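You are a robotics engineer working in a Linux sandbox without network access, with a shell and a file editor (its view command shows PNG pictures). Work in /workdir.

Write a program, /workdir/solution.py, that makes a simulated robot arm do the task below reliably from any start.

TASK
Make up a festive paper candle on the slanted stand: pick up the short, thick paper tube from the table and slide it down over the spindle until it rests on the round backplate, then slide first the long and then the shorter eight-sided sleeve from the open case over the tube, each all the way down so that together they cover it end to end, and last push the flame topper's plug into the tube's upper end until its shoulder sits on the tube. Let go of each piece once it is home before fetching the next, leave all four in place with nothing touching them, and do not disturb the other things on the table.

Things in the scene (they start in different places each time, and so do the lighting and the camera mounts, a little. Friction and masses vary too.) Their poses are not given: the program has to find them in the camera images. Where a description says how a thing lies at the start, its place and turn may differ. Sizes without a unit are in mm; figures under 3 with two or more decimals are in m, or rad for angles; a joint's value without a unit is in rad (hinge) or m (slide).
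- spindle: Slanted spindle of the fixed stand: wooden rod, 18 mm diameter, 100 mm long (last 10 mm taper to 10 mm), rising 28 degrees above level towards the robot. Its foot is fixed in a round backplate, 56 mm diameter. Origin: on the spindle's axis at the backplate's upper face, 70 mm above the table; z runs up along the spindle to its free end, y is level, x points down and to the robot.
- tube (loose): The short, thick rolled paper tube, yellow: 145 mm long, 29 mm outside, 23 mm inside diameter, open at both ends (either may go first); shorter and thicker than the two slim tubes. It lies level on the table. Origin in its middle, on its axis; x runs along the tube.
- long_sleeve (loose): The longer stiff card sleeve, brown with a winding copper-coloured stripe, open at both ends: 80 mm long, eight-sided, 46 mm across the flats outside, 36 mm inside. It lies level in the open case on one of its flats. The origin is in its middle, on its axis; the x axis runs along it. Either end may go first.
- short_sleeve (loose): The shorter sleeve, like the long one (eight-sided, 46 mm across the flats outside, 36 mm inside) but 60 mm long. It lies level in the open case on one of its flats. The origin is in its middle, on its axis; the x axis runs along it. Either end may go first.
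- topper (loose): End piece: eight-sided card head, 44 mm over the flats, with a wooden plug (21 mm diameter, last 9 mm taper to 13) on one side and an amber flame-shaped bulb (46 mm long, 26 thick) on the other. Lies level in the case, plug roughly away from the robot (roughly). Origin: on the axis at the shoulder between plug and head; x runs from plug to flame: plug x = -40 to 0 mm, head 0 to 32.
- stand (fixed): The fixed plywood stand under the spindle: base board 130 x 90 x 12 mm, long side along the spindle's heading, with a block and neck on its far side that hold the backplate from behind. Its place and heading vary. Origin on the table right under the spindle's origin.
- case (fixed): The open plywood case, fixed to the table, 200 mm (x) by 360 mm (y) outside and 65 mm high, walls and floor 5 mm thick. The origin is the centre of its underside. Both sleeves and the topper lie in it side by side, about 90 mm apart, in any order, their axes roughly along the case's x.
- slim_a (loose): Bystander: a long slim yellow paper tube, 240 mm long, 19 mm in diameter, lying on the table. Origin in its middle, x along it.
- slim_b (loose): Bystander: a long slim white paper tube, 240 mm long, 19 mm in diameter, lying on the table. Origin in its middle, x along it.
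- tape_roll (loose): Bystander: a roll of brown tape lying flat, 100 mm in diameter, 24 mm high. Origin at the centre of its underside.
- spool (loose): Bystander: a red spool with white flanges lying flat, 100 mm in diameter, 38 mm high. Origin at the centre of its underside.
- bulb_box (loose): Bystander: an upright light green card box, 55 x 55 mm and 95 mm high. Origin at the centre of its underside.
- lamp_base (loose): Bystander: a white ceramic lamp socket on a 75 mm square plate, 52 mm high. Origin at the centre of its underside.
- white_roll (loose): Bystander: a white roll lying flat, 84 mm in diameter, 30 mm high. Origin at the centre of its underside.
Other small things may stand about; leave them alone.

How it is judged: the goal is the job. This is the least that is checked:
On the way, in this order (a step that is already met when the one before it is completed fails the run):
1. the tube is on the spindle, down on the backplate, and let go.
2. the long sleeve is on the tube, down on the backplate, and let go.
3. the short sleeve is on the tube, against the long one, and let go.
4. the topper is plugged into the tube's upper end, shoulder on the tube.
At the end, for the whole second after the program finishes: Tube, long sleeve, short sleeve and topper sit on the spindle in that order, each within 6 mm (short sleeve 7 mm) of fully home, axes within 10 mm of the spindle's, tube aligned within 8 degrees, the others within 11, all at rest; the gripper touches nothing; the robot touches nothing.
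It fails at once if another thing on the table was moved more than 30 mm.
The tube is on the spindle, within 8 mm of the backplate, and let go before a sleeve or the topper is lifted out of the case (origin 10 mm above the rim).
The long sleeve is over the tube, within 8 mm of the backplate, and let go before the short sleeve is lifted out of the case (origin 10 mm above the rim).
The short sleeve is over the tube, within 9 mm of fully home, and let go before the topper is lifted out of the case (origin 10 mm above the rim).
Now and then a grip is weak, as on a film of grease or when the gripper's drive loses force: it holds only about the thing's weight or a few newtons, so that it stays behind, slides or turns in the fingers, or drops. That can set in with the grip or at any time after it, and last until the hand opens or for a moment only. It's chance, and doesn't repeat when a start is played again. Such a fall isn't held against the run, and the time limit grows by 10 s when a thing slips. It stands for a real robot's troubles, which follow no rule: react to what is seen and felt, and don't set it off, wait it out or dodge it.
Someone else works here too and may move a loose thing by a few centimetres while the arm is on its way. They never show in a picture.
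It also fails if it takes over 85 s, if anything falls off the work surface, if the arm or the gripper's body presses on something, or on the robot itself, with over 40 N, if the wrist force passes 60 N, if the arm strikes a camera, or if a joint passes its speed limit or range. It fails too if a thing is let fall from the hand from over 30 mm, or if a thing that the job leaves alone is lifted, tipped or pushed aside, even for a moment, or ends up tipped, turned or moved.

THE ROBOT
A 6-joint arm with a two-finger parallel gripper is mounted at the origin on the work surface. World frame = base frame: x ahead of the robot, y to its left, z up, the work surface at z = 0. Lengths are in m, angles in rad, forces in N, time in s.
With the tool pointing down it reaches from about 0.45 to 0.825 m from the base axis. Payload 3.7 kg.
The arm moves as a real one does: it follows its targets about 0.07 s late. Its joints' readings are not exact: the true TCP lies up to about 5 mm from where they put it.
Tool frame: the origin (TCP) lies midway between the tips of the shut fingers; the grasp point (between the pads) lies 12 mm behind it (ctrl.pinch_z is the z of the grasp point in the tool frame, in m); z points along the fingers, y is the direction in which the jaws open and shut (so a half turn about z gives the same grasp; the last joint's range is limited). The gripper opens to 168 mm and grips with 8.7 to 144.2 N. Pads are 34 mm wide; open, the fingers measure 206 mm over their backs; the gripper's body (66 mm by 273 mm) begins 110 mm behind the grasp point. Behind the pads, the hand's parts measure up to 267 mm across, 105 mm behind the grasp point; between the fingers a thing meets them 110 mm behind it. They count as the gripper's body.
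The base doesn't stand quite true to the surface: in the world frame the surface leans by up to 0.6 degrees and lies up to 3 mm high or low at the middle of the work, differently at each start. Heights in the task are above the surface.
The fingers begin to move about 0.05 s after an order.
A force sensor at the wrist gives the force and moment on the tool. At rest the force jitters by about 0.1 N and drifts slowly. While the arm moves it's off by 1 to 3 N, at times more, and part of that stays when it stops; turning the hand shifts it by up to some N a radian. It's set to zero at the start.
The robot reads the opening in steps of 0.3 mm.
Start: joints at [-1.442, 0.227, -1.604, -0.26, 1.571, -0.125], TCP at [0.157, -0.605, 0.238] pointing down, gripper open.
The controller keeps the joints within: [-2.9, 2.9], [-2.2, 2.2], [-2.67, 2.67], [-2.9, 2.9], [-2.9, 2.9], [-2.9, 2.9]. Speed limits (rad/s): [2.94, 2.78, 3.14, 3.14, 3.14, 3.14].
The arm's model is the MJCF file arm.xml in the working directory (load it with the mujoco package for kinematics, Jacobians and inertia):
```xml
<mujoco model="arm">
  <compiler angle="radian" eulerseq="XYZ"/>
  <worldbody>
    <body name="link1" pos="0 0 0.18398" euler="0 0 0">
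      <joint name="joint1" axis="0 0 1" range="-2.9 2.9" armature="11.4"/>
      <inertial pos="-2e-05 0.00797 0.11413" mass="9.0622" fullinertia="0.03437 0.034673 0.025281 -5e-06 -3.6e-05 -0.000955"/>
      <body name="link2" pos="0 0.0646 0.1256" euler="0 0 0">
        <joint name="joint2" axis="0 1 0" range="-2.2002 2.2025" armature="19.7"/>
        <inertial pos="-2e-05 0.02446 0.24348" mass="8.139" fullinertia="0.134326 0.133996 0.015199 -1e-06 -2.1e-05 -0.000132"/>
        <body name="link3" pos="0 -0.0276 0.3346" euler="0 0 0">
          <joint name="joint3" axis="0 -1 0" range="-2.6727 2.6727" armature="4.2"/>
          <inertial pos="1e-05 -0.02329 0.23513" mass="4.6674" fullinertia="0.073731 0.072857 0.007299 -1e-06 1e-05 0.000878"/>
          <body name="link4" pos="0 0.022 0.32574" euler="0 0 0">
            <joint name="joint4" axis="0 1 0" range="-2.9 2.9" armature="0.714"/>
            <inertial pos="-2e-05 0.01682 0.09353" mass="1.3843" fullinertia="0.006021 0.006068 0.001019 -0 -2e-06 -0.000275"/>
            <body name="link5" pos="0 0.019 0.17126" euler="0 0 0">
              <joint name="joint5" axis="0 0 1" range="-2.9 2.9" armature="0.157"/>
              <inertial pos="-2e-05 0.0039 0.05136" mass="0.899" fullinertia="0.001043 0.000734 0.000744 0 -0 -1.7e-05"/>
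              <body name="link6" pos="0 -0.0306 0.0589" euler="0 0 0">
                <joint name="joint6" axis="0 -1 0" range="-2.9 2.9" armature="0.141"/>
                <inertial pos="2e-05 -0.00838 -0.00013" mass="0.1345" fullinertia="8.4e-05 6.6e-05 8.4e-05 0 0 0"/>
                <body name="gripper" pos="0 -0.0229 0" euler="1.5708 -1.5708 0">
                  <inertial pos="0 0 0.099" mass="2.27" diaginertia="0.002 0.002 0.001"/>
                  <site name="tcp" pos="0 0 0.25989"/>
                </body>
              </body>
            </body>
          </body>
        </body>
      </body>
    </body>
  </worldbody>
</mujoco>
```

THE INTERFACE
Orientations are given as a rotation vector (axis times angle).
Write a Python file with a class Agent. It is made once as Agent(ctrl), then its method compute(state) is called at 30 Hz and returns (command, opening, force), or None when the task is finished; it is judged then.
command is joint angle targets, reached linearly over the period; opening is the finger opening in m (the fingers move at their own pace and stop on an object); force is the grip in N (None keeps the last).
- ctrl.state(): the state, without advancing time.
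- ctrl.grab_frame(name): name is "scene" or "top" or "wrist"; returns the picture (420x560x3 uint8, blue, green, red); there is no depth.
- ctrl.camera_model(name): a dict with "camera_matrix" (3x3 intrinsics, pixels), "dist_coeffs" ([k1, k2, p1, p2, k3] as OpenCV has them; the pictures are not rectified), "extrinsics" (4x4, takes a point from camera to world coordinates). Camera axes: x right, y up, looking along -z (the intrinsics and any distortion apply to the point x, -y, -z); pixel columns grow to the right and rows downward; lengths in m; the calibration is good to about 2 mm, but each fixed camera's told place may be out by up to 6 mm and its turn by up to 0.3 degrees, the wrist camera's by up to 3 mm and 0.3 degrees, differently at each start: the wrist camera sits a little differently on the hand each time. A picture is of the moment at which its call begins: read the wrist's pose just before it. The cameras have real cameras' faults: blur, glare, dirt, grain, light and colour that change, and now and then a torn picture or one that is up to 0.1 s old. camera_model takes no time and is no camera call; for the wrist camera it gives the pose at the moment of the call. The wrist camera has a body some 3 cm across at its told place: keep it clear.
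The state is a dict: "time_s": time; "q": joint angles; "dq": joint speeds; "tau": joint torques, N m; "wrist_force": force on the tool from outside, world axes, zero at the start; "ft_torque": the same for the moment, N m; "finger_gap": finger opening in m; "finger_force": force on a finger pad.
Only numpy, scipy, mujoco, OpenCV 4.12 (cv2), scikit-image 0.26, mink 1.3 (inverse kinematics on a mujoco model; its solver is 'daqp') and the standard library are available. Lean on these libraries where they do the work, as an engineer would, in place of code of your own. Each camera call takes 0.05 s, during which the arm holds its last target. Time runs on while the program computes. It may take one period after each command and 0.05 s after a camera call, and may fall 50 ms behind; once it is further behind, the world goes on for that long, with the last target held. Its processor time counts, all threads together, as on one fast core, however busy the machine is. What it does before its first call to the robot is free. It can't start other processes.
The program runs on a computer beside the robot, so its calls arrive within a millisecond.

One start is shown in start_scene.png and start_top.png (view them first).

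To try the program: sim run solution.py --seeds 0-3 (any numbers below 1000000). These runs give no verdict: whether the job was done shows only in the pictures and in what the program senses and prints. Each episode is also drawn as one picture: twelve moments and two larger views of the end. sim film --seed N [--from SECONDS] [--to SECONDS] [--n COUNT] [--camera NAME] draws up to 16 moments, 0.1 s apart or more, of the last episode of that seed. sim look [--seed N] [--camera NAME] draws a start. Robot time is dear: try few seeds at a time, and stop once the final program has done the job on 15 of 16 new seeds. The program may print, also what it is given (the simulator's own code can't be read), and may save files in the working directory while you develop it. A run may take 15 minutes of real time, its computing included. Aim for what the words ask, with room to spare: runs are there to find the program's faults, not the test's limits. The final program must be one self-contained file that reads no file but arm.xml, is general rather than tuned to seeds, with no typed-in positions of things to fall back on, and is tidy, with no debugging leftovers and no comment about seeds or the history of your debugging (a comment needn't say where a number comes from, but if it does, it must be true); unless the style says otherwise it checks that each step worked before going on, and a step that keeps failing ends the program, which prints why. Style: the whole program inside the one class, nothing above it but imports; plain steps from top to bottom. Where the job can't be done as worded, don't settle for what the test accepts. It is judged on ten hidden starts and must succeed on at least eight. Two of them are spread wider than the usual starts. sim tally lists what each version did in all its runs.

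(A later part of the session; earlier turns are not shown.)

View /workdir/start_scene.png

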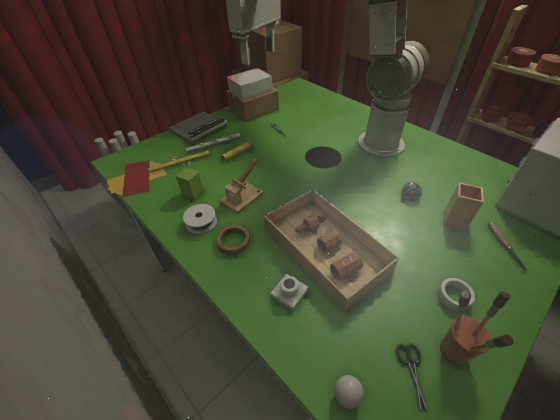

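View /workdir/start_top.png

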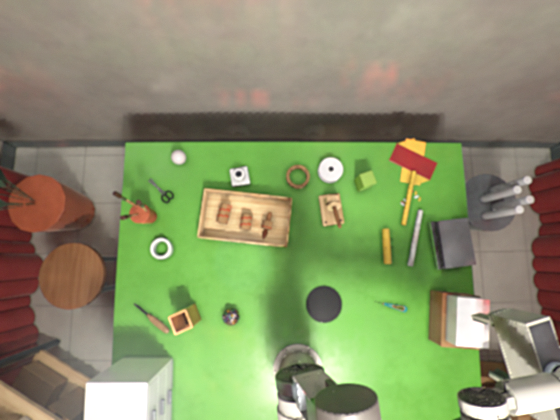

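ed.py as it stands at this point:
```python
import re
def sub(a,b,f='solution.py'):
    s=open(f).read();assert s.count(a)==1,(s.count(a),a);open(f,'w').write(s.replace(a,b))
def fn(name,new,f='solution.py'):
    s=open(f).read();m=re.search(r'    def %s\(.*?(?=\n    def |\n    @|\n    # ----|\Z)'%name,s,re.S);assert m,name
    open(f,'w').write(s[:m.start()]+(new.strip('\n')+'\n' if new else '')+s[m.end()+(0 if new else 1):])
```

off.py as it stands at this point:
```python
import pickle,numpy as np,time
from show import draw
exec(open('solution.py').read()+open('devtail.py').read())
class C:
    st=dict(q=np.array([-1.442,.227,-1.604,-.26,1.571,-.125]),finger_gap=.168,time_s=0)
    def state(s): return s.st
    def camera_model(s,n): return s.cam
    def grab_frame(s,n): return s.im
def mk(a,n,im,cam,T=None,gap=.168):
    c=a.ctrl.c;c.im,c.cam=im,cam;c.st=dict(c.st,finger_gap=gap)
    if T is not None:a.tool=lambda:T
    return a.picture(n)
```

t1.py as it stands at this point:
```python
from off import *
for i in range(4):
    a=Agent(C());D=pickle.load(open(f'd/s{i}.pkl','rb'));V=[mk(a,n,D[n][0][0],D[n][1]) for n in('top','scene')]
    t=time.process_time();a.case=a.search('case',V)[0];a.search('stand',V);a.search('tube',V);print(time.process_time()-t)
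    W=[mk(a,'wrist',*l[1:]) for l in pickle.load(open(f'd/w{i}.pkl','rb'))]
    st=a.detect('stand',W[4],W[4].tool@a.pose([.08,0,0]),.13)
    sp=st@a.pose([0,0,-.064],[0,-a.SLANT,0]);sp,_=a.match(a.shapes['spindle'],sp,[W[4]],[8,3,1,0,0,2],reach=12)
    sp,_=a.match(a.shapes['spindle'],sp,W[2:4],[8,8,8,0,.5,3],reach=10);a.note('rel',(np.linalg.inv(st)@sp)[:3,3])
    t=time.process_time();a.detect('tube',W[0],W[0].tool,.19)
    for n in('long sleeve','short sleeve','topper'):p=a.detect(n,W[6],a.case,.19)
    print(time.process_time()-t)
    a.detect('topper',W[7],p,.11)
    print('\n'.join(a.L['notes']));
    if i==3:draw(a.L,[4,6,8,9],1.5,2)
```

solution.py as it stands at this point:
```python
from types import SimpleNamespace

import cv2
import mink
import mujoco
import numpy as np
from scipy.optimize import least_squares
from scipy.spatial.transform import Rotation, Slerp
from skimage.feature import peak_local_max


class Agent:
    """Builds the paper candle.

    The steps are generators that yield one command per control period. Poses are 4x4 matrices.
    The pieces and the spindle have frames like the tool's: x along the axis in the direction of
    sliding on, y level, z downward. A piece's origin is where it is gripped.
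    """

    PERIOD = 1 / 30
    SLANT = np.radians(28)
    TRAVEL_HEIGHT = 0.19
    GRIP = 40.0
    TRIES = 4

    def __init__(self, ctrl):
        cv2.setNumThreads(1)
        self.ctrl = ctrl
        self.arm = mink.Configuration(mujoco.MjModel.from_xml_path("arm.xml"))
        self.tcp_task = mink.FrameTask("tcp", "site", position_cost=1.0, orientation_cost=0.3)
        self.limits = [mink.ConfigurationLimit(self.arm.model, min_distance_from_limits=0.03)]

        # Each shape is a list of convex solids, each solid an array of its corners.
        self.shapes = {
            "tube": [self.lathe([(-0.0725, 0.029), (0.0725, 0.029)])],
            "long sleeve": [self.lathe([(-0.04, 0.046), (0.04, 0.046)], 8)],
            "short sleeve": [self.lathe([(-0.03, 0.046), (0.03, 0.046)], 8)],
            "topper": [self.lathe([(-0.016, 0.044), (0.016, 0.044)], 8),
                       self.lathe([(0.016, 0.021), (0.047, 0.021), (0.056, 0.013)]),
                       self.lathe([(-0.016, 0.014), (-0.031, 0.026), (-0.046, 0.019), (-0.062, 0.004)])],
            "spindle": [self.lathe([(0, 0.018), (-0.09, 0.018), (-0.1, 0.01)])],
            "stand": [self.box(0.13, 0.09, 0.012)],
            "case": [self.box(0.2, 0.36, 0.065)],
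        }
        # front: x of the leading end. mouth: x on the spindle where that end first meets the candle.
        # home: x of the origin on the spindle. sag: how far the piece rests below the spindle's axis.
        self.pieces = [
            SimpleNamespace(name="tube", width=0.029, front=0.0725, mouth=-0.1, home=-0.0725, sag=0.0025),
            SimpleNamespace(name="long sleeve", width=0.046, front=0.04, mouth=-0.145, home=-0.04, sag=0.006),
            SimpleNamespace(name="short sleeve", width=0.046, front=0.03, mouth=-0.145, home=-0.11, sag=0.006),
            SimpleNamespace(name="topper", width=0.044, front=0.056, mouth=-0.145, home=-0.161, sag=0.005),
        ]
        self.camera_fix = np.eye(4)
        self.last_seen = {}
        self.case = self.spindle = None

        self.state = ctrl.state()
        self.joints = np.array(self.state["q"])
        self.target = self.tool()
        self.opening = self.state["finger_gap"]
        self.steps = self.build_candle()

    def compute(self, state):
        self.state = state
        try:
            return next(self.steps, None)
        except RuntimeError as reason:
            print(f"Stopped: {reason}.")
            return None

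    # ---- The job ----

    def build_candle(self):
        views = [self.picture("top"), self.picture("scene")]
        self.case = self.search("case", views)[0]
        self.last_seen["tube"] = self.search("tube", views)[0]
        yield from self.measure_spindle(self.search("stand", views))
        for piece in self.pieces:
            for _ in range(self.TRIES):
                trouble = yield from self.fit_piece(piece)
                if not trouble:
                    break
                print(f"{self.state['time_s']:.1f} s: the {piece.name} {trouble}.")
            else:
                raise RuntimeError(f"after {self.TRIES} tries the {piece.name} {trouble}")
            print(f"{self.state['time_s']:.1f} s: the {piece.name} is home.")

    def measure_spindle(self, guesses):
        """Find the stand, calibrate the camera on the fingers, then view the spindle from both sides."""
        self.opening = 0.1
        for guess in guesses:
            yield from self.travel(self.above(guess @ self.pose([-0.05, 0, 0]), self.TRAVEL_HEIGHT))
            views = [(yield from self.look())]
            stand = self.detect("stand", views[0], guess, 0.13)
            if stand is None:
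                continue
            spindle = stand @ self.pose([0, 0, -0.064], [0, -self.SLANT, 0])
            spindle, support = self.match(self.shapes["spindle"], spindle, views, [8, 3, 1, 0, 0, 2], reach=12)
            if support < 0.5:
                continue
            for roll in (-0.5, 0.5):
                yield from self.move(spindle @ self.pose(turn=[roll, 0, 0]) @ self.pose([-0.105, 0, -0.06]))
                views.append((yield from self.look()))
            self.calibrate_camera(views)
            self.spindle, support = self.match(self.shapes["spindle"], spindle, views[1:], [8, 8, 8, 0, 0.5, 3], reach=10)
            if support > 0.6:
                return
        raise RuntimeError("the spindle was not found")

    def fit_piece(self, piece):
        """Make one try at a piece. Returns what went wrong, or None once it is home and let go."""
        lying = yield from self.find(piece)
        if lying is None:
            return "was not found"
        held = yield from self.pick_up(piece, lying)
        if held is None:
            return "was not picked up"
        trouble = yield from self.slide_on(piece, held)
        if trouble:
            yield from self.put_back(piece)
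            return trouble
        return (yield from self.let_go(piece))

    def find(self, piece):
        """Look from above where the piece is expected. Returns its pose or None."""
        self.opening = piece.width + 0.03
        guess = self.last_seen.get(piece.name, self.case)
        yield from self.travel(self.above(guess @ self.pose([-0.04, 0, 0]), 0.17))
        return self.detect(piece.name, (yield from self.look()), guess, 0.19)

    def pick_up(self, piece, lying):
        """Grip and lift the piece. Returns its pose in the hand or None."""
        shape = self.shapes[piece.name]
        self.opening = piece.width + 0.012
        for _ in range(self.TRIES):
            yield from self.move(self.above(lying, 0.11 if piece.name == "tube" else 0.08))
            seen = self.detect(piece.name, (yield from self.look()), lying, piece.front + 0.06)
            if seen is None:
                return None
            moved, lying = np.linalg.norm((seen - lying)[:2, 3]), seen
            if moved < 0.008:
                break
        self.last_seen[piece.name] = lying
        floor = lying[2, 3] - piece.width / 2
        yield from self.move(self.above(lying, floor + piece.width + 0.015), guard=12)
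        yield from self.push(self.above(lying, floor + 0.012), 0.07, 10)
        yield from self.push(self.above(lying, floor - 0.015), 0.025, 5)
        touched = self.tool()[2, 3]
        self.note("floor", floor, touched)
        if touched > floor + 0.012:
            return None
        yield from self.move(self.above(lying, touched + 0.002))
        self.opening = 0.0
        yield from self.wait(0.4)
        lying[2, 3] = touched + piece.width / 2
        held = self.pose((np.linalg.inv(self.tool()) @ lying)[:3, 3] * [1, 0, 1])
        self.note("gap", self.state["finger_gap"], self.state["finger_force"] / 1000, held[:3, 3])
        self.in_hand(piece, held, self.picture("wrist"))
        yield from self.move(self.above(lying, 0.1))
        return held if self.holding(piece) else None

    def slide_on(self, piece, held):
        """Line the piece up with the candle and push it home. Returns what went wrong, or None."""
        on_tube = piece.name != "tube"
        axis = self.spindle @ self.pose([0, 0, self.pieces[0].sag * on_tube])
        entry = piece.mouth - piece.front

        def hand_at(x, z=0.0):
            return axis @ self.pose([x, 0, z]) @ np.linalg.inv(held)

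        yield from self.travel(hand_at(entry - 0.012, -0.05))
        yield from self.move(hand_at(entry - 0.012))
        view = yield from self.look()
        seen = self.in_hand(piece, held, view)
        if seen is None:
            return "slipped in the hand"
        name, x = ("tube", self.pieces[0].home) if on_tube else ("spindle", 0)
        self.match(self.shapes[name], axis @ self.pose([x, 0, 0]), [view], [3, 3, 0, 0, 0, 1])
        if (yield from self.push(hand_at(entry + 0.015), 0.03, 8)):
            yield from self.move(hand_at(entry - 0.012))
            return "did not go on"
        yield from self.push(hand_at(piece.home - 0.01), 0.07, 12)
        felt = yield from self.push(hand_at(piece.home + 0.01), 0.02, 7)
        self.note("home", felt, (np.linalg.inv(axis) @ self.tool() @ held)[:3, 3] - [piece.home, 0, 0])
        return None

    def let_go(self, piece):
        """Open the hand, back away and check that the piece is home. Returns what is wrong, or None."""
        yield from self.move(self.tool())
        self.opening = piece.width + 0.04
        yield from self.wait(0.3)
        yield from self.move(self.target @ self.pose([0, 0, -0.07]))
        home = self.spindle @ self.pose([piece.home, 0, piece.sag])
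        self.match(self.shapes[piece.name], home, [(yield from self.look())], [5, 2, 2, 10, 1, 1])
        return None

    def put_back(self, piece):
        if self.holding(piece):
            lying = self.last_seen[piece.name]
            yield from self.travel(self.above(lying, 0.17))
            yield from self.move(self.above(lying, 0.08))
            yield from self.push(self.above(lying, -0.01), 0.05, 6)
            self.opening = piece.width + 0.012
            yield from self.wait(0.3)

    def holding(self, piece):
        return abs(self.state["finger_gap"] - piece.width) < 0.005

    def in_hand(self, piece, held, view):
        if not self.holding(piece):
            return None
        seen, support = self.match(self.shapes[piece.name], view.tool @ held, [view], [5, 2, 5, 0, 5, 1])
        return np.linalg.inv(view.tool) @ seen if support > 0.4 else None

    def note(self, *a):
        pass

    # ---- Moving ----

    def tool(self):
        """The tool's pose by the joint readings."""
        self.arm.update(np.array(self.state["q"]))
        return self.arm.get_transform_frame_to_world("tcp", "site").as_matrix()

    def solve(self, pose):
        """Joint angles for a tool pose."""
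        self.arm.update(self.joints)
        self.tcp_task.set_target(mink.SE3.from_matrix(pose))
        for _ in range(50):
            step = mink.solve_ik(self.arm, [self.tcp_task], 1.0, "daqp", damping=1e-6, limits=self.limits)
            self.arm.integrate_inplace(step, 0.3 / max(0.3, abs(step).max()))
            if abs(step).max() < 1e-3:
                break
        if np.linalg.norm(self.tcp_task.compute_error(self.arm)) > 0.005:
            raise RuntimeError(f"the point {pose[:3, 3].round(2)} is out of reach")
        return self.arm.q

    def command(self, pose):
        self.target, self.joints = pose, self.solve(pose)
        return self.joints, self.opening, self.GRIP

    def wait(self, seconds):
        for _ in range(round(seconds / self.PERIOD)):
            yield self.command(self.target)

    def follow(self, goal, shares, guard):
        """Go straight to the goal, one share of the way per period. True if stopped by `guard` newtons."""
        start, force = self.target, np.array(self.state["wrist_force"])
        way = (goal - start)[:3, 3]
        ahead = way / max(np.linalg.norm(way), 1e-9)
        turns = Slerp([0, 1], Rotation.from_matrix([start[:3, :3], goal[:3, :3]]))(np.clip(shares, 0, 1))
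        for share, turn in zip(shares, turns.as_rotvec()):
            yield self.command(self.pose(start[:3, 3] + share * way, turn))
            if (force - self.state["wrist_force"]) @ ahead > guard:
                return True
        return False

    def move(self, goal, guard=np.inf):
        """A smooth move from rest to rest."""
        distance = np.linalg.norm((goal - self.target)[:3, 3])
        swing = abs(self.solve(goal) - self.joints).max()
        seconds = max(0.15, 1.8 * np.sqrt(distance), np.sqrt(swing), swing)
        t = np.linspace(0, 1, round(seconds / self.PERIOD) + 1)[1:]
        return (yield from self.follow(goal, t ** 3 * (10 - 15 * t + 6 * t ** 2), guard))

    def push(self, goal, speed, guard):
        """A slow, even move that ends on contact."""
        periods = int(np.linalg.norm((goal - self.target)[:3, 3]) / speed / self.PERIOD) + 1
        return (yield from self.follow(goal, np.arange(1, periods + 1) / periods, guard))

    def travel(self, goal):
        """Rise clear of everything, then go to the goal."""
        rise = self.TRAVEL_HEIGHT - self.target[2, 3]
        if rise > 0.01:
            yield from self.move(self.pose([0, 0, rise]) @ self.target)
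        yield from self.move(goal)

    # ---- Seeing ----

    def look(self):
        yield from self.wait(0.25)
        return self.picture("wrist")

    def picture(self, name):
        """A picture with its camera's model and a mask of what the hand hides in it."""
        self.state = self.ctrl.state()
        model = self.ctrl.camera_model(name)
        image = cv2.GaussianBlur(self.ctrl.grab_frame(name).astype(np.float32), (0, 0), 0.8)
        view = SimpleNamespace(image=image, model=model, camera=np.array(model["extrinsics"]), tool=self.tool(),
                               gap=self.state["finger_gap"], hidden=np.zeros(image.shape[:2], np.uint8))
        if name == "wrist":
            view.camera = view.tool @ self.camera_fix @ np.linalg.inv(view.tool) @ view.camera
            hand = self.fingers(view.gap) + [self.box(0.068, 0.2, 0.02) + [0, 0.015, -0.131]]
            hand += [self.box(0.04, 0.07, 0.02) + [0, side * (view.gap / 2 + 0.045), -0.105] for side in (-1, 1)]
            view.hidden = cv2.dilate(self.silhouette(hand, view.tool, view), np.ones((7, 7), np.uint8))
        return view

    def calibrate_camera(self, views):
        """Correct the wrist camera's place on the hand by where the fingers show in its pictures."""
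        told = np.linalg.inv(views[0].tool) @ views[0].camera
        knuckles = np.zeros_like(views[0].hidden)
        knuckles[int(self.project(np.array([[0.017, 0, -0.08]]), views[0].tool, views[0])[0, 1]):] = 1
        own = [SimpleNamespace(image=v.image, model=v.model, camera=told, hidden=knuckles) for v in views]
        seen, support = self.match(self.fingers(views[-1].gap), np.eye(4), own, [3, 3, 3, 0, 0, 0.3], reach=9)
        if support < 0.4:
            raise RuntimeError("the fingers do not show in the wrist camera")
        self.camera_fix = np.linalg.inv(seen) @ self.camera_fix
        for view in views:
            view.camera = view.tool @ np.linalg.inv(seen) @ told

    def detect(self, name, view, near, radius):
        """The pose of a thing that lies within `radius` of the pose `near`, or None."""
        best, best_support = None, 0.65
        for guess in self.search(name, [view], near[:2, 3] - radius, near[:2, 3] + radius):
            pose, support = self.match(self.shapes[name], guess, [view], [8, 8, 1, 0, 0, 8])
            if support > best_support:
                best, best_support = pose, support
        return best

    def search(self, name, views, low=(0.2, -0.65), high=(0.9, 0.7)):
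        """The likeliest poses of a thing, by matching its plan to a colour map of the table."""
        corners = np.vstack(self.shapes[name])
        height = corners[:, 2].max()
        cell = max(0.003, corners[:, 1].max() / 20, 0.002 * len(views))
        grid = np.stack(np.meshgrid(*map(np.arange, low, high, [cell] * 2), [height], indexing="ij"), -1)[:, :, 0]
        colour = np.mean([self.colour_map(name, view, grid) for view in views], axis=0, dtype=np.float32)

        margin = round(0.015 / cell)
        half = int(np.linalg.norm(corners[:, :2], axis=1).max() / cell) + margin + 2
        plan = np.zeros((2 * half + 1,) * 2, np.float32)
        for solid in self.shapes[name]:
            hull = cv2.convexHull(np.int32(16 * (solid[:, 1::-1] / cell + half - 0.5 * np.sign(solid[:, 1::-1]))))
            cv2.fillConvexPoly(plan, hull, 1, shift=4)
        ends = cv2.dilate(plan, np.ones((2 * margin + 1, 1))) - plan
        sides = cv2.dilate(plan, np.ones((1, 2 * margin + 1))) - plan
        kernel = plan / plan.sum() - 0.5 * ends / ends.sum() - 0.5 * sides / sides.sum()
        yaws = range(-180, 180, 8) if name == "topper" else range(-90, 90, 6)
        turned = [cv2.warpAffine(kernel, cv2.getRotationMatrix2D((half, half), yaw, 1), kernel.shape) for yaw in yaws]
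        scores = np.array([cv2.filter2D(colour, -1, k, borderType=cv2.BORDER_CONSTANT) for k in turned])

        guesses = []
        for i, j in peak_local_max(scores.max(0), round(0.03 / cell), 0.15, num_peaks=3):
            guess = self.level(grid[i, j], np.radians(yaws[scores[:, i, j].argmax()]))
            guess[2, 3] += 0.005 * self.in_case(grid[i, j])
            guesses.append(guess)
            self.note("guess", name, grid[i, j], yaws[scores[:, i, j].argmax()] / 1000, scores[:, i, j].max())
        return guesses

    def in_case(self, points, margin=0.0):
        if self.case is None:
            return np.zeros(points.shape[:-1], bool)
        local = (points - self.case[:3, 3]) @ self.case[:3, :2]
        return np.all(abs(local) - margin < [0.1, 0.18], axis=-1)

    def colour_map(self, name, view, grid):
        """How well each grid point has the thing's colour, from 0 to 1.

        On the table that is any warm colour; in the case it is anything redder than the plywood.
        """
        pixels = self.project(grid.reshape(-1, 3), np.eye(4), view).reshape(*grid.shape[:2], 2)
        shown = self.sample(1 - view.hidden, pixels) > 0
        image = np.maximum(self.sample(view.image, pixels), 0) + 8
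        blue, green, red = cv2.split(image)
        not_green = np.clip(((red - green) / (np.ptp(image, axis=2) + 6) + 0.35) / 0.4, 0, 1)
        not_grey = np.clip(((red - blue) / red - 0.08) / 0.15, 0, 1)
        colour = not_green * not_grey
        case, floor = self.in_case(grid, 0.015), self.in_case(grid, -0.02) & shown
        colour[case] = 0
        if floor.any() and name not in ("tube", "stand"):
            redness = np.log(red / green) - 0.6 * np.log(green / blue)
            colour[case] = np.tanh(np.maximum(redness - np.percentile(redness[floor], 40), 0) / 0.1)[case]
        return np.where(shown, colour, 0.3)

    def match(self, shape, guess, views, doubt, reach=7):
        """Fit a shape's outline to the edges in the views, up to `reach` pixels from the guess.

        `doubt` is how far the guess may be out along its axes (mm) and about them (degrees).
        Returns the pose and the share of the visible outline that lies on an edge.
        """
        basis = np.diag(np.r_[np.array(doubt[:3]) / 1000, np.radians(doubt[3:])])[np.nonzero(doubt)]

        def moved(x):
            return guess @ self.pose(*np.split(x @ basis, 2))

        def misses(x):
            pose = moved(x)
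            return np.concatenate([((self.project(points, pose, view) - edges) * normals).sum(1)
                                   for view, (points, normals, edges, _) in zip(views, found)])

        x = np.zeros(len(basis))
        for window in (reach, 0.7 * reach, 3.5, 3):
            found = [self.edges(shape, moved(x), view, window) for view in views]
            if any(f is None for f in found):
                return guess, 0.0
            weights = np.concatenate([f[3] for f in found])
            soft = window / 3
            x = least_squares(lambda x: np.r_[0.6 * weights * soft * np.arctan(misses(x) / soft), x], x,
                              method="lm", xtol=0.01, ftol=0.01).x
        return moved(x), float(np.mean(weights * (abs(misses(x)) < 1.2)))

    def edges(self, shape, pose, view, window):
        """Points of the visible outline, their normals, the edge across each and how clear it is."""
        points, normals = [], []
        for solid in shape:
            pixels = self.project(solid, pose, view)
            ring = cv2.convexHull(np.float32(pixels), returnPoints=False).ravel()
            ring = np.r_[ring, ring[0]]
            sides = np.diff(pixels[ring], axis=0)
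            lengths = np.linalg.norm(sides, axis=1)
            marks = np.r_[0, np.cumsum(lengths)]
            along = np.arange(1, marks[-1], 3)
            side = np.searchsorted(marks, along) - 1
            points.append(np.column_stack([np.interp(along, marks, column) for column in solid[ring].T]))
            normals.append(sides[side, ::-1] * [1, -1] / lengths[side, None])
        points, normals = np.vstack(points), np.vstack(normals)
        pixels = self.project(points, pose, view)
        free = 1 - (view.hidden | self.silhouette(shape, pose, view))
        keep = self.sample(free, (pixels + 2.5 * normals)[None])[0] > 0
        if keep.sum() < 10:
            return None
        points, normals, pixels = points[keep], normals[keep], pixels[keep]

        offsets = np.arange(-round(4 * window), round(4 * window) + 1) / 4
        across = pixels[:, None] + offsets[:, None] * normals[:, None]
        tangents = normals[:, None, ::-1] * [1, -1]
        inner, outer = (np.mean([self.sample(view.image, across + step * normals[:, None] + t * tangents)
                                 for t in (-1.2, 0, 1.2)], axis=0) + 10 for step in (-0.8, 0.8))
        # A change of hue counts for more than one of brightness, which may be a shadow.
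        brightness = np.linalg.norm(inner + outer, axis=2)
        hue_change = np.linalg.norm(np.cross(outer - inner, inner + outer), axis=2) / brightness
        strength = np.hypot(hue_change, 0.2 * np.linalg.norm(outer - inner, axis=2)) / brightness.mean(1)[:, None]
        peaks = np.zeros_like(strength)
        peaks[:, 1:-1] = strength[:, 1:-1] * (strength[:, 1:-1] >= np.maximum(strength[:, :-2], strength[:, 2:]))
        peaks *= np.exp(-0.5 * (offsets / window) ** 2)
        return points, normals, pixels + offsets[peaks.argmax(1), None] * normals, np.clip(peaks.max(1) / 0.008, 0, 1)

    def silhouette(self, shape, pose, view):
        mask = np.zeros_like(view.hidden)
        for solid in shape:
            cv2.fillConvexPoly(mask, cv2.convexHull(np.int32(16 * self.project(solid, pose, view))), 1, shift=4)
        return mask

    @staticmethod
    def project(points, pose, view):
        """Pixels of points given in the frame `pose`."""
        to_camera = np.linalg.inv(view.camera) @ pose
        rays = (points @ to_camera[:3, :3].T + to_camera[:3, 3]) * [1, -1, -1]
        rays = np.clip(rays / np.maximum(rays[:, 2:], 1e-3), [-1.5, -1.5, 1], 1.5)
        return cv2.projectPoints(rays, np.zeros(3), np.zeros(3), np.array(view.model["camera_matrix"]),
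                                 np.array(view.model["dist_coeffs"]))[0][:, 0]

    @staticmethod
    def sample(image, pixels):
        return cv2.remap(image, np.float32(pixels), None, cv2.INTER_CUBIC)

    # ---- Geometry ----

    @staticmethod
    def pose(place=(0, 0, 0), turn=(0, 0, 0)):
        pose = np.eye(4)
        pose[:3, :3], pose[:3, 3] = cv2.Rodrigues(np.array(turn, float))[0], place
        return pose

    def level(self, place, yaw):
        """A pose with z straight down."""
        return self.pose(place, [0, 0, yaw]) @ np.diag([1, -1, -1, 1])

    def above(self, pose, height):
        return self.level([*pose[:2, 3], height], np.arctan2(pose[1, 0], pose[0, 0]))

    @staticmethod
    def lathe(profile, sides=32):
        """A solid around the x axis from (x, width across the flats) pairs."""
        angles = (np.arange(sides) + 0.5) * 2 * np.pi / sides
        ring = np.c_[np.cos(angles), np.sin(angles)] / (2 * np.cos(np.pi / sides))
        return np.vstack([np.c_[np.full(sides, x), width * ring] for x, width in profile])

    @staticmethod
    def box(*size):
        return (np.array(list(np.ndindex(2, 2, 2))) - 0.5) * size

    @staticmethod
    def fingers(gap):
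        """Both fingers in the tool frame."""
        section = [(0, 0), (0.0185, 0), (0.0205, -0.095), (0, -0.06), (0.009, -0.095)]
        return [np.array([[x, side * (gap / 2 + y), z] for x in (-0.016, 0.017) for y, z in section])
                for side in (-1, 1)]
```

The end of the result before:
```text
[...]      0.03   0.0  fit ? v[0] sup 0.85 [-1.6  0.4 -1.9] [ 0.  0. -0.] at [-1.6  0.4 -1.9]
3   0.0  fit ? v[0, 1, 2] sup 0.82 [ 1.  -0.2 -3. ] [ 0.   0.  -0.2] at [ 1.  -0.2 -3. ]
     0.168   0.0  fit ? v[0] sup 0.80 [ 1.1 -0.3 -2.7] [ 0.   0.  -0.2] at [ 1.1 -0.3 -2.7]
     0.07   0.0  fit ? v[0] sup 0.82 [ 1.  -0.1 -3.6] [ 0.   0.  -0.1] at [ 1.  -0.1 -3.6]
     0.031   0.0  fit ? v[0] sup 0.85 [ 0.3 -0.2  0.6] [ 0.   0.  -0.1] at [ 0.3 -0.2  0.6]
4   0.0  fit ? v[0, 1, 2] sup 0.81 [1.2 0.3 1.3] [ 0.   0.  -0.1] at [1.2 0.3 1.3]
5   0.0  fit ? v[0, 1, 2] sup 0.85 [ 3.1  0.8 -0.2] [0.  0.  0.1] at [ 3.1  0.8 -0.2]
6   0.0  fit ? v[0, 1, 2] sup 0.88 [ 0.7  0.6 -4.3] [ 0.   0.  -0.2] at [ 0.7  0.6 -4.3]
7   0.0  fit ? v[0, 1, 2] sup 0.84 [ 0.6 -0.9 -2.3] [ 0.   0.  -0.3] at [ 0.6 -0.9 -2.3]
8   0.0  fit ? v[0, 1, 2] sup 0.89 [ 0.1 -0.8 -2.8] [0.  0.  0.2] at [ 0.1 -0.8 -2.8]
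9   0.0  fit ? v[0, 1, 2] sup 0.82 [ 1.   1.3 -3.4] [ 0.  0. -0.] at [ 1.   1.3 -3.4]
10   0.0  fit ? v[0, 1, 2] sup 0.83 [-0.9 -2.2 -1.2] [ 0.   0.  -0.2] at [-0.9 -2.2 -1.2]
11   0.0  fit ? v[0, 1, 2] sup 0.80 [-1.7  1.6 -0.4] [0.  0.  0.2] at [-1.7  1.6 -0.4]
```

```bash
cd /workdir; python - <<'E'
from ed import *
fn('detect','''
    def detect(self, name, view, near, radius):
        """The pose of a thing that lies within `radius` of the pose `near`, or None."""
        guesses = self.search(name, [view], near[:2, 3], radius, 0.004)
        guesses = [fine for guess in guesses for fine in self.search(name, [view], guess.pose[:2, 3], 0.025, 0.002)[:1]]
        for guess in sorted(guesses, key=lambda guess: -guess.score):
            pose, support = self.match(self.shapes[name], guess.pose, [view], [4, 4, 1, 0, 0, 4], reach=4)
            if support > 0.6:
                return pose
        return None
''')
fn('search','''
    def search(self, name, views, centre, radius, cell):
        """The likeliest poses of a lying thing, best first, by matching its shape to maps of the table."""
        shape = self.shapes[name]
        height = np.vstack(shape)[:, 2].max()
        centre = np.r_[centre, height]
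        centre[2] += 0.005 * self.in_case(centre)
        half = int((1.15 * np.linalg.norm(np.vstack(shape), axis=1).max() + 0.012) / cell)
        rows, columns = (np.arange(-n, n + 1) * cell for n in np.int32(np.ones(2) * radius / cell) + half)
        grid = centre + np.stack(np.meshgrid(rows, columns, [0], indexing="ij"), -1)[:, :, 0]
        maps = np.mean([self.table_map(name, view, grid) for view in views], axis=0, dtype=np.float32)

        yaws = np.radians(np.arange(-180, 180, 6) if name == "topper" else np.arange(-90, 90, 6))
        scores = np.array([cv2.matchTemplate(maps, self.template(shape, self.level(centre, yaw), views[0], cell, half),
                                             cv2.TM_CCORR) for yaw in yaws])
        guesses = []
        for i, j in peak_local_max(scores.max(0), round(0.035 / cell), 0.1, exclude_border=False, num_peaks=3):
            place = np.r_[grid[i + half, j + half, :2], height]
            place[2] += 0.005 * self.in_case(place)
            best = scores[:, i, j].argmax()
            guesses.append(SimpleNamespace(pose=self.level(place, yaws[best]), score=scores[best, i, j]))
            self.note(f"guess{cell}", name, place, np.degrees(yaws[best]) / 1000, scores[best, i, j])
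        return guesses

    @staticmethod
    def template(shape, pose, view, cell, half):
        """Weights for a table map that respond to the shape: its area against its rim, and its outline."""
        eye = view.camera[:3, 3] - pose[:3, 3]
        area = np.zeros((6 * half + 3,) * 2, np.uint8)
        for solid in shape:
            rays = solid @ pose[:3, :3].T - eye
            cast = (eye - rays * eye[2] / rays[:, 2:])[:, 1::-1]
            cv2.fillConvexPoly(area, cv2.convexHull(np.int32(3 * (cast / cell + half) + 1.5)), 1)
        area = cv2.resize(np.float32(area), (2 * half + 1,) * 2, interpolation=cv2.INTER_AREA)
        rim = cv2.dilate(area, cv2.getStructuringElement(cv2.MORPH_ELLIPSE, (2 * round(0.012 / cell) + 1,) * 2)) - area
        du, dv = cv2.Scharr(area, -1, 1, 0), cv2.Scharr(area, -1, 0, 1)
        length = (du * du + dv * dv).sum()
        return cv2.merge([area / area.sum() - rim / rim.sum(), (du * du - dv * dv) / length, 2 * du * dv / length])
''')
sub('def colour_map(self','def table_map(self')
sub('''How well each grid point has the thing's colour, from 0 to 1.

        On the table that is any''','''For each grid point: how well it has the thing's colour, and the direction of any edge (doubled).

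        On the table the colour is any''')
sub('''        return np.where(shown, colour, 0.3)
''','''        tones = cv2.GaussianBlur(np.log(cv2.merge([red / green, (green / blue) ** 0.5, green ** 0.25])), (0, 0), 0.6)
        edge = ((cv2.Scharr(tones, -1, 1, 0) + 1j * cv2.Scharr(tones, -1, 0, 1)) ** 2).sum(2) / 32 ** 2
        edge *= cv2.erode(np.uint8(shown), None) / (abs(edge) + 0.012 ** 2)
        return np.dstack([np.where(shown, colour, 0.3), edge.real, edge.imag])
''')
sub('''        self.case = self.search("case", views)[0]
        self.last_seen["tube"] = self.search("tube", views)[0]
        yield from self.measure_spindle(self.search("stand", views))
''','''        self.case = self.survey("case", views)[0]
        self.last_seen["tube"] = self.survey("tube", views)[0]
        yield from self.measure_spindle(self.survey("stand", views))
''')
sub('''    def detect(self''','''    def survey(self, name, views):
        """The likeliest poses of a thing anywhere within the arm's reach."""
        guesses = self.search(name, views, [0.55, 0], [0.3, 0.6], 0.008 if name == "case" else 0.005)
        return [guess.pose for guess in guesses if np.linalg.norm(guess.pose[:2, 3]) < 0.85]

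    def detect(self''')
sub('section = [(0, 0), (0.0185, 0), (0.0205, -0.095), (0, -0.06), (0.009, -0.095)]','section = [(0, -0.002), (0.0185, -0.002), (0.0205, -0.097), (0, -0.062), (0.009, -0.097)]')
E
cat > t1.py <<'E'
from off import *
for i in range(12):
    a=Agent(C());D=pickle.load(open(f'd/s{i}.pkl','rb'));V=[mk(a,n,D[n][0][0],D[n][1]) for n in('top','scene')]
    t=time.process_time();a.case=a.survey('case',V)[0];a.survey('stand',V);a.survey('tube',V);print(i,time.process_time()-t)
    print(' '.join(n[16:]+('\n' if k%3==2 else '') for k,n in enumerate(a.L['notes'])));a.L['notes']=[]
    if i>3:continue
    W=[mk(a,'wrist',*l[1:]) for l in pickle.load(open(f'd/w{i}.pkl','rb'))]
    t=time.process_time();a.detect('tube',W[0],W[0].tool,.1)
    for n in('long sleeve','short sleeve','topper'):p=a.detect(n,W[6],a.case,.15)
    print(time.process_time()-t)
    a.detect('topper',W[7],p,.04); a.detect('long sleeve',W[7],a.case,.15)
    print('\n'.join(n for n in a.L['notes'] if '0.004' not in n));
    if i==3:draw(a.L,[8,9],3,1,crop=(50,500,120,330))
E
python t1.py
```

View /workdir/m.png

```text
0 0.585825616
 case [494.  416.   32.5] 12.0 1426.3  case [478.  520.   32.5] 12.0 775.2  case [438.  312.   32.5] -78.0 675.6
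  stand [ 650. -120.    6.] -18.0 1394.0  stand [ 840. -550.    6.] 60.0 960.6  stand [ 250. -580.    6.] -6.0 752.1
  tube [ 525.  -420.    14.5] 12.0 1480.6  tube [ 590.  -405.    14.5] 12.0 1401.5  tube [ 470.  -335.    14.5] -18.0 1347.7

1.209751614
  0.0 guess0.002 tube [ 467.2 -335.    14.5] -18.0 1828.6
  0.0 guess0.002 tube [ 529.2 -423.    14.5] 12.0 1165.9
  0.0  fit tube v[2] sup 1.00 [-1.2 -0.4 -0. ] [ 0.   0.  -2.1] at [ 466.2 -334.3   14.5]
  0.0 guess0.002 long sleeve [494. 496.  28.] 0.0 1318.2
  0.0 guess0.002 long sleeve [510. 400.  28.] 0.0 949.2
  0.0 guess0.002 long sleeve [518. 318.  28.] 12.0 834.0
  0.0  fit long sleeve v[8] sup 0.98 [-0.6  0.5 -0.1] [ 0.   0.  -0.1] at [493.4 495.5  28.1]
  0.0 guess0.002 short sleeve [500. 400.  28.] 6.0 1272.1
  0.0 guess0.002 short sleeve [482. 496.  28.] 0.0 1038.5
  0.0 guess0.002 short sleeve [514. 316.  28.] 18.0 823.7
  0.0  fit short sleeve v[8] sup 0.98 [ 0.5 -0.2 -0.3] [0.  0.  1.7] at [500.4 400.2  28.3]
  0.0 guess0.002 topper [492. 312.  27.] 12.0 1262.5
  0.0 guess0.002 topper [490. 474.  27.] -18.0 669.5
  0.0 guess0.002 topper [392. 360.  22.] 78.0 613.1
  0.0  fit topper v[8] sup 0.88 [-1.7  0.5 -0. ] [0.  0.  2.3] at [490.5 311.2  27. ]
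  0.0 guess0.002 topper [492.5 309.2  27. ] 12.0 888.5
  0.0  fit topper v[9] sup 0.84 [-0.7 -1.9  0.2] [0.  0.  2.4] at [491.4 310.9  26.8]
  0.0 guess0.002 long sleeve [510. 402.  28.] 6.0 1003.6
  0.0 guess0.002 long sleeve [496. 496.  28.] 0.0 887.3
  0.0 guess0.002 long sleeve [518. 308.  28.] -6.0 550.1
  0.0  fit long sleeve v[9] sup 0.73 [ 1.1  1.  -0.4] [0.  0.  1.9] at [511.2 401.1  28.4]
1 0.5842168239999999
 case [446.  280.   32.5] 12.0 1291.6  case [414.  176.   32.5] -72.0 641.2  case [ 838.  -472.    32.5] 0.0 547.0
  stand [605.  -5.   6.] 12.0 1404.7  stand [ 840. -535.    6.] 66.0 908.3  stand [ 250. -575.    6.] -6.0 819.1
  tube [ 415.  -210.    14.5] 18.0 1539.1  tube [ 485.  -365.    14.5] -6.0 1398.7  tube [ 570.  -375.    14.5] -6.0 1394.3

1.0987676470000003
  0.0 guess0.002 tube [ 415.1 -210.7   14.5] 18.0 1892.3
  0.0 guess0.002 tube [ 355.1 -132.7   14.5] 48.0 158.3
  0.0  fit tube v[2] sup 1.00 [-0.5  0.5 -0.2] [0.  0.  1.1] at [ 414.8 -211.4   14.7]
  0.0 guess0.002 long sleeve [474. 186.  28.] 12.0 1538.4
  0.0 guess0.002 long sleeve [464. 270.  28.] -12.0 988.7
  0.0 guess0.002 long sleeve [460. 370.  28.] 6.0 1176.1
  0.0  fit long sleeve v[8] sup 0.97 [ 0.1 -0.6  0.4] [0.  0.  1.3] at [473.9 186.6  27.6]
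  0.0 guess0.002 short sleeve [452. 370.  28.] 12.0 1424.7
  0.0 guess0.002 short sleeve [464. 184.  28.] 12.0 1264.7
  0.0 guess0.002 short sleeve [454. 274.  28.] -12.0 1064.9
  0.0  fit short sleeve v[8] sup 0.87 [-0.8  0.6  0.3] [0.  0.  3.2] at [451.3 369.3  27.7]
  0.0 guess0.002 topper [434. 278.  27.] 6.0 1468.3
  0.0 guess0.002 topper [486. 188.  27.] -12.0 620.0
  0.0 guess0.002 topper [436. 368.  27.] 120.0 620.3
  0.0  fit topper v[8] sup 0.81 [-0.5 -0.2  0.3] [0.  0.  1.8] at [433.5 278.1  26.7]
  0.0 guess0.002 topper [435.5 278.1  27. ] 6.0 1414.9
  0.0  fit topper v[9] sup 0.80 [-1.3 -0.3  0.7] [0.  0.  1.7] at [434.1 278.3  26.3]
  0.0 guess0.002 long sleeve [476. 186.  28.] 12.0 1354.3
  0.0 guess0.002 long sleeve [464. 272.  28.] -12.0 903.1
  0.0 guess0.002 long sleeve [444. 368.  28.] 12.0 853.2
  0.0  fit long sleeve v[9] sup 0.91 [-1.2 -1.2  0.4] [0.  0.  1.3] at [474.6 186.9  27.6]
2 0.5802108129999999
 case [470.  184.   32.5] -6.0 1379.0  case [382.   96.   32.5] -90.0 583.4  case [398.  272.   32.5] 84.0 562.5
  stand [650. -65.   6.] -12.0 1310.7  stand [275. -90.   6.] -36.0 783.1  stand [835.  70.   6.] 54.0 780.1
  tube [ 465.  -325.    14.5] -18.0 1125.6  tube [ 550.  -395.    14.5] -6.0 1006.7  tube [ 470.  -595.    14.5] 0.0 933.2

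1.115647128
  0.0 guess0.002 tube [ 475.  -336.7   14.5] -18.0 1770.4
  0.0 guess0.002 tube [ 547.  -406.7   14.5] -6.0 1312.6
  0.0  fit tube v[2] sup 0.91 [0.2 1.2 0.8] [ 0.   0.  -1.5] at [ 474.8 -338.    13.7]
  0.0 guess0.002 long sleeve [456. 174.  28.] -12.0 1275.8
  0.0 guess0.002 long sleeve [504. 262.  28.] -6.0 948.3
  0.0 guess0.002 long sleeve [454.  84.  28.] -12.0 806.3
  0.0  fit long sleeve v[8] sup 0.99 [-0.1 -0.9  0.5] [0.  0.  1.2] at [456.1 174.9  27.5]
  0.0 guess0.002 short sleeve [466. 172.  28.] -12.0 1083.3
  0.0 guess0.002 short sleeve [492. 264.  28.] 0.0 1235.2
  0.0 guess0.002 short sleeve [446.  86.  28.] -12.0 864.9
  0.0  fit short sleeve v[8] sup 0.91 [1.  1.4 0.4] [0. 0. 2.] at [493.  262.6  27.6]
  0.0 guess0.002 topper [426.  88.  27.] -12.0 1444.0
  0.0 guess0.002 topper [354. 294.  22.] -96.0 685.0
  0.0 guess0.002 topper [336. 104.  22.] -96.0 601.5
  0.0  fit topper v[8] sup 0.79 [-0.4 -0.9  0.3] [ 0.  0. -0.] at [425.8  89.   26.7]
  0.0 guess0.002 topper [427.8  89.   27. ] -12.0 854.8
  0.0  fit topper v[9] sup 0.72 [-0.4 -1.3  0.4] [0.  0.  0.5] at [427.7  90.3  26.6]
  0.0 guess0.002 long sleeve [458. 176.  28.] -12.0 1340.9
  0.0 guess0.002 long sleeve [484. 266.  28.] -6.0 827.4
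  0.0 guess0.002 long sleeve [442.  88.  28.] -12.0 549.1
  0.0  fit long sleeve v[9] sup 0.98 [-0.7  0.4  0.9] [0.  0.  1.2] at [457.2 175.7  27.1]
3 0.5941833479999996
 case [462.  368.   32.5] 0.0 1403.5  case [510.  456.   32.5] -90.0 647.4  case [454.  496.   32.5] -6.0 598.5
  stand [ 505. -110.    6.] 6.0 1395.6  stand [ 845. -550.    6.] 66.0 980.4  stand [ 250. -575.    6.] -6.0 845.6
  tube [ 655.  -265.    14.5] 36.0 1621.4  tube [ 495.  -400.    14.5] 0.0 1237.3  tube [ 590.  -400.    14.5] 0.0 1217.1

1.202968350999999
  0.0 guess0.002 tube [ 641.4 -237.6   14.5] 36.0 1855.4
  0.0 guess0.002 tube [ 683.4 -337.6   14.5] 60.0 305.0
  0.0 guess0.002 tube [ 749.4 -343.6   14.5] -84.0 308.0
  0.0  fit tube v[2] sup 0.98 [0.1 0.3 0.4] [ 0.   0.  -1.9] at [ 641.7 -237.7   14.1]
  0.0 guess0.002 long sleeve [474. 272.  28.] 0.0 1064.2
  0.0 guess0.002 long sleeve [464. 454.  28.] 12.0 896.4
  0.0 guess0.002 long sleeve [470. 366.  28.] 0.0 637.4
  0.0  fit long sleeve v[8] sup 0.78 [ 0.1 -0.   0.4] [ 0.  0. -2.] at [474.1 272.   27.6]
  0.0 guess0.002 short sleeve [474. 456.  28.] 12.0 1215.1
  0.0 guess0.002 short sleeve [484. 272.  28.] 0.0 931.3
  0.0 guess0.002 short sleeve [462. 366.  28.] 0.0 740.7
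  0.0  fit short sleeve v[8] sup 0.77 [-0.4 -0.2  0.5] [ 0.   0.  -0.7] at [473.6 456.2  27.5]
  0.0 guess0.002 topper [444. 366.  27.] -6.0 1110.9
  0.0 guess0.002 topper [348. 456.  22.] -90.0 509.7
  0.0 guess0.002 topper [468. 270.  27.] 0.0 473.1
  0.0  fit topper v[8] sup 0.72 [0.1 0.3 0.4] [ 0.   0.  -2.4] at [444.  365.7  26.6]
  0.0 guess0.002 topper [446.  365.7  27. ] -6.0 1120.2
  0.0  fit topper v[9] sup 0.68 [-0.5 -0.5  0.8] [ 0.   0.  -2.2] at [445.6 366.3  26.2]
  0.0 guess0.002 long sleeve [464. 454.  28.] 12.0 854.7
  0.0 guess0.002 long sleeve [476. 272.  28.] 6.0 915.4
  0.0 guess0.002 long sleeve [472. 366.  28.] 0.0 716.4
  0.0  fit long sleeve v[9] sup 0.82 [-0.7 -0.8  0.5] [0.  0.  3.3] at [475.2 272.7  27.5]
4 0.6041873429999995
 case [510.  360.   32.5] 0.0 1409.2  case [438.  440.   32.5] -90.0 660.3  case [510.  472.   32.5] 0.0 648.8
  stand [610.  30.   6.] -12.0 1509.0  stand [ 835. -555.    6.] 66.0 927.4  stand [775.  70.   6.] 60.0 824.4
  tube [ 665.  -190.    14.5] 6.0 1544.8  tube [ 570.  -395.    14.5] -6.0 1404.7  tube [ 475.  -390.    14.5] -6.0 1335.7

5 0.5928041289999992
 case [550.  280.   32.5] 0.0 1390.9  case [470.  360.   32.5] -90.0 741.1  case [ 838.  -480.    32.5] 0.0 526.9
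  stand [685. -10.   6.] -6.0 1530.6  stand [ 840. -545.    6.] 66.0 908.3  stand [ 270. -130.    6.] 36.0 871.4
  tube [ 445.  -220.    14.5] -6.0 1499.2  tube [ 575.  -435.    14.5] 18.0 1437.7  tube [ 495.  -505.    14.5] 0.0 957.0

6 0.5902993470000002
 case [542.  296.   32.5] -6.0 1337.6  case [478.  392.   32.5] 84.0 647.1  case [630.  384.   32.5] -90.0 620.9
  stand [635.  20.   6.] -6.0 1366.3  stand [ 270. -125.    6.] 42.0 1006.1  stand [ 845. -550.    6.] 66.0 980.1
  tube [ 585.  -255.    14.5] 24.0 1538.5  tube [ 540.  -445.    14.5] 12.0 1469.4  tube [ 635.  -425.    14.5] 12.0 1420.5

7 0.5797619229999995
 case [494.  392.   32.5] 18.0 1315.4  case [550.  320.   32.5] -72.0 738.6  case [446.  288.   32.5] -72.0 725.3
  stand [565. -60.   6.] -12.0 1459.8  stand [ 265. -120.    6.] 36.0 1036.7  stand [ 840. -545.    6.] 66.0 965.0
  tube [ 540.  -350.    14.5] -30.0 1427.1  tube [ 540.  -455.    14.5] -6.0 1347.3  tube [ 605.  -460.    14.5] -6.0 1214.0

8 0.5683741490000003
 case [510.  232.   32.5] 6.0 1330.0  case [ 846.  -488.    32.5] 0.0 586.7  case [ 846.  -424.    32.5] 0.0 538.8
  stand [ 620. -135.    6.] 12.0 1430.6  stand [ 845. -555.    6.] 60.0 995.7  stand [750.  20.   6.] 54.0 887.2
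  tube [ 395.  -310.    14.5] -36.0 1513.5  tube [ 470.  -400.    14.5] 18.0 1480.0  tube [ 570.  -370.    14.5] 18.0 1404.6

9 0.5678041589999996
 case [574.  320.   32.5] 6.0 1286.2  case [486.  392.   32.5] -84.0 642.1  case [ 846.  -392.    32.5] 6.0 519.8
  stand [665.   0.   6.] 12.0 1305.6  stand [ 845. -545.    6.] 66.0 966.7  stand [ 270. -115.    6.] 36.0 863.4
  tube [ 600.  -215.    14.5] 18.0 1438.9  tube [ 565.  -445.    14.5] 12.0 1323.9  tube [ 410.  -505.    14.5] -6.0 863.2

10 0.5858077139999995
 case [606.  280.   32.5] 0.0 1461.8  case [518.  368.   32.5] -90.0 767.4  case [526.  192.   32.5] -90.0 685.4
  stand [590. -85.   6.] -12.0 1519.2  stand [ 840. -550.    6.] 60.0 957.6  stand [ 255. -600.    6.] 84.0 821.3
  tube [ 655.  -185.    14.5] 12.0 1518.9  tube [ 490.  -405.    14.5] -6.0 1374.8  tube [ 550.  -415.    14.5] -6.0 1281.5

11 0.5887770450000005
 case [406.  248.   32.5] 0.0 1264.2  case [350.  328.   32.5] -90.0 712.4  case [406.  128.   32.5] 0.0 580.9
  stand [ 665. -135.    6.] -18.0 1238.2  stand [ 840. -550.    6.] 66.0 989.6  stand [760.  -5.   6.] 54.0 670.4
  tube [ 550.  -375.    14.5] 0.0 1423.8  tube [ 625.  -280.    14.5] -6.0 1421.5  tube [ 455.  -375.    14.5] 0.0 1412.9
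```

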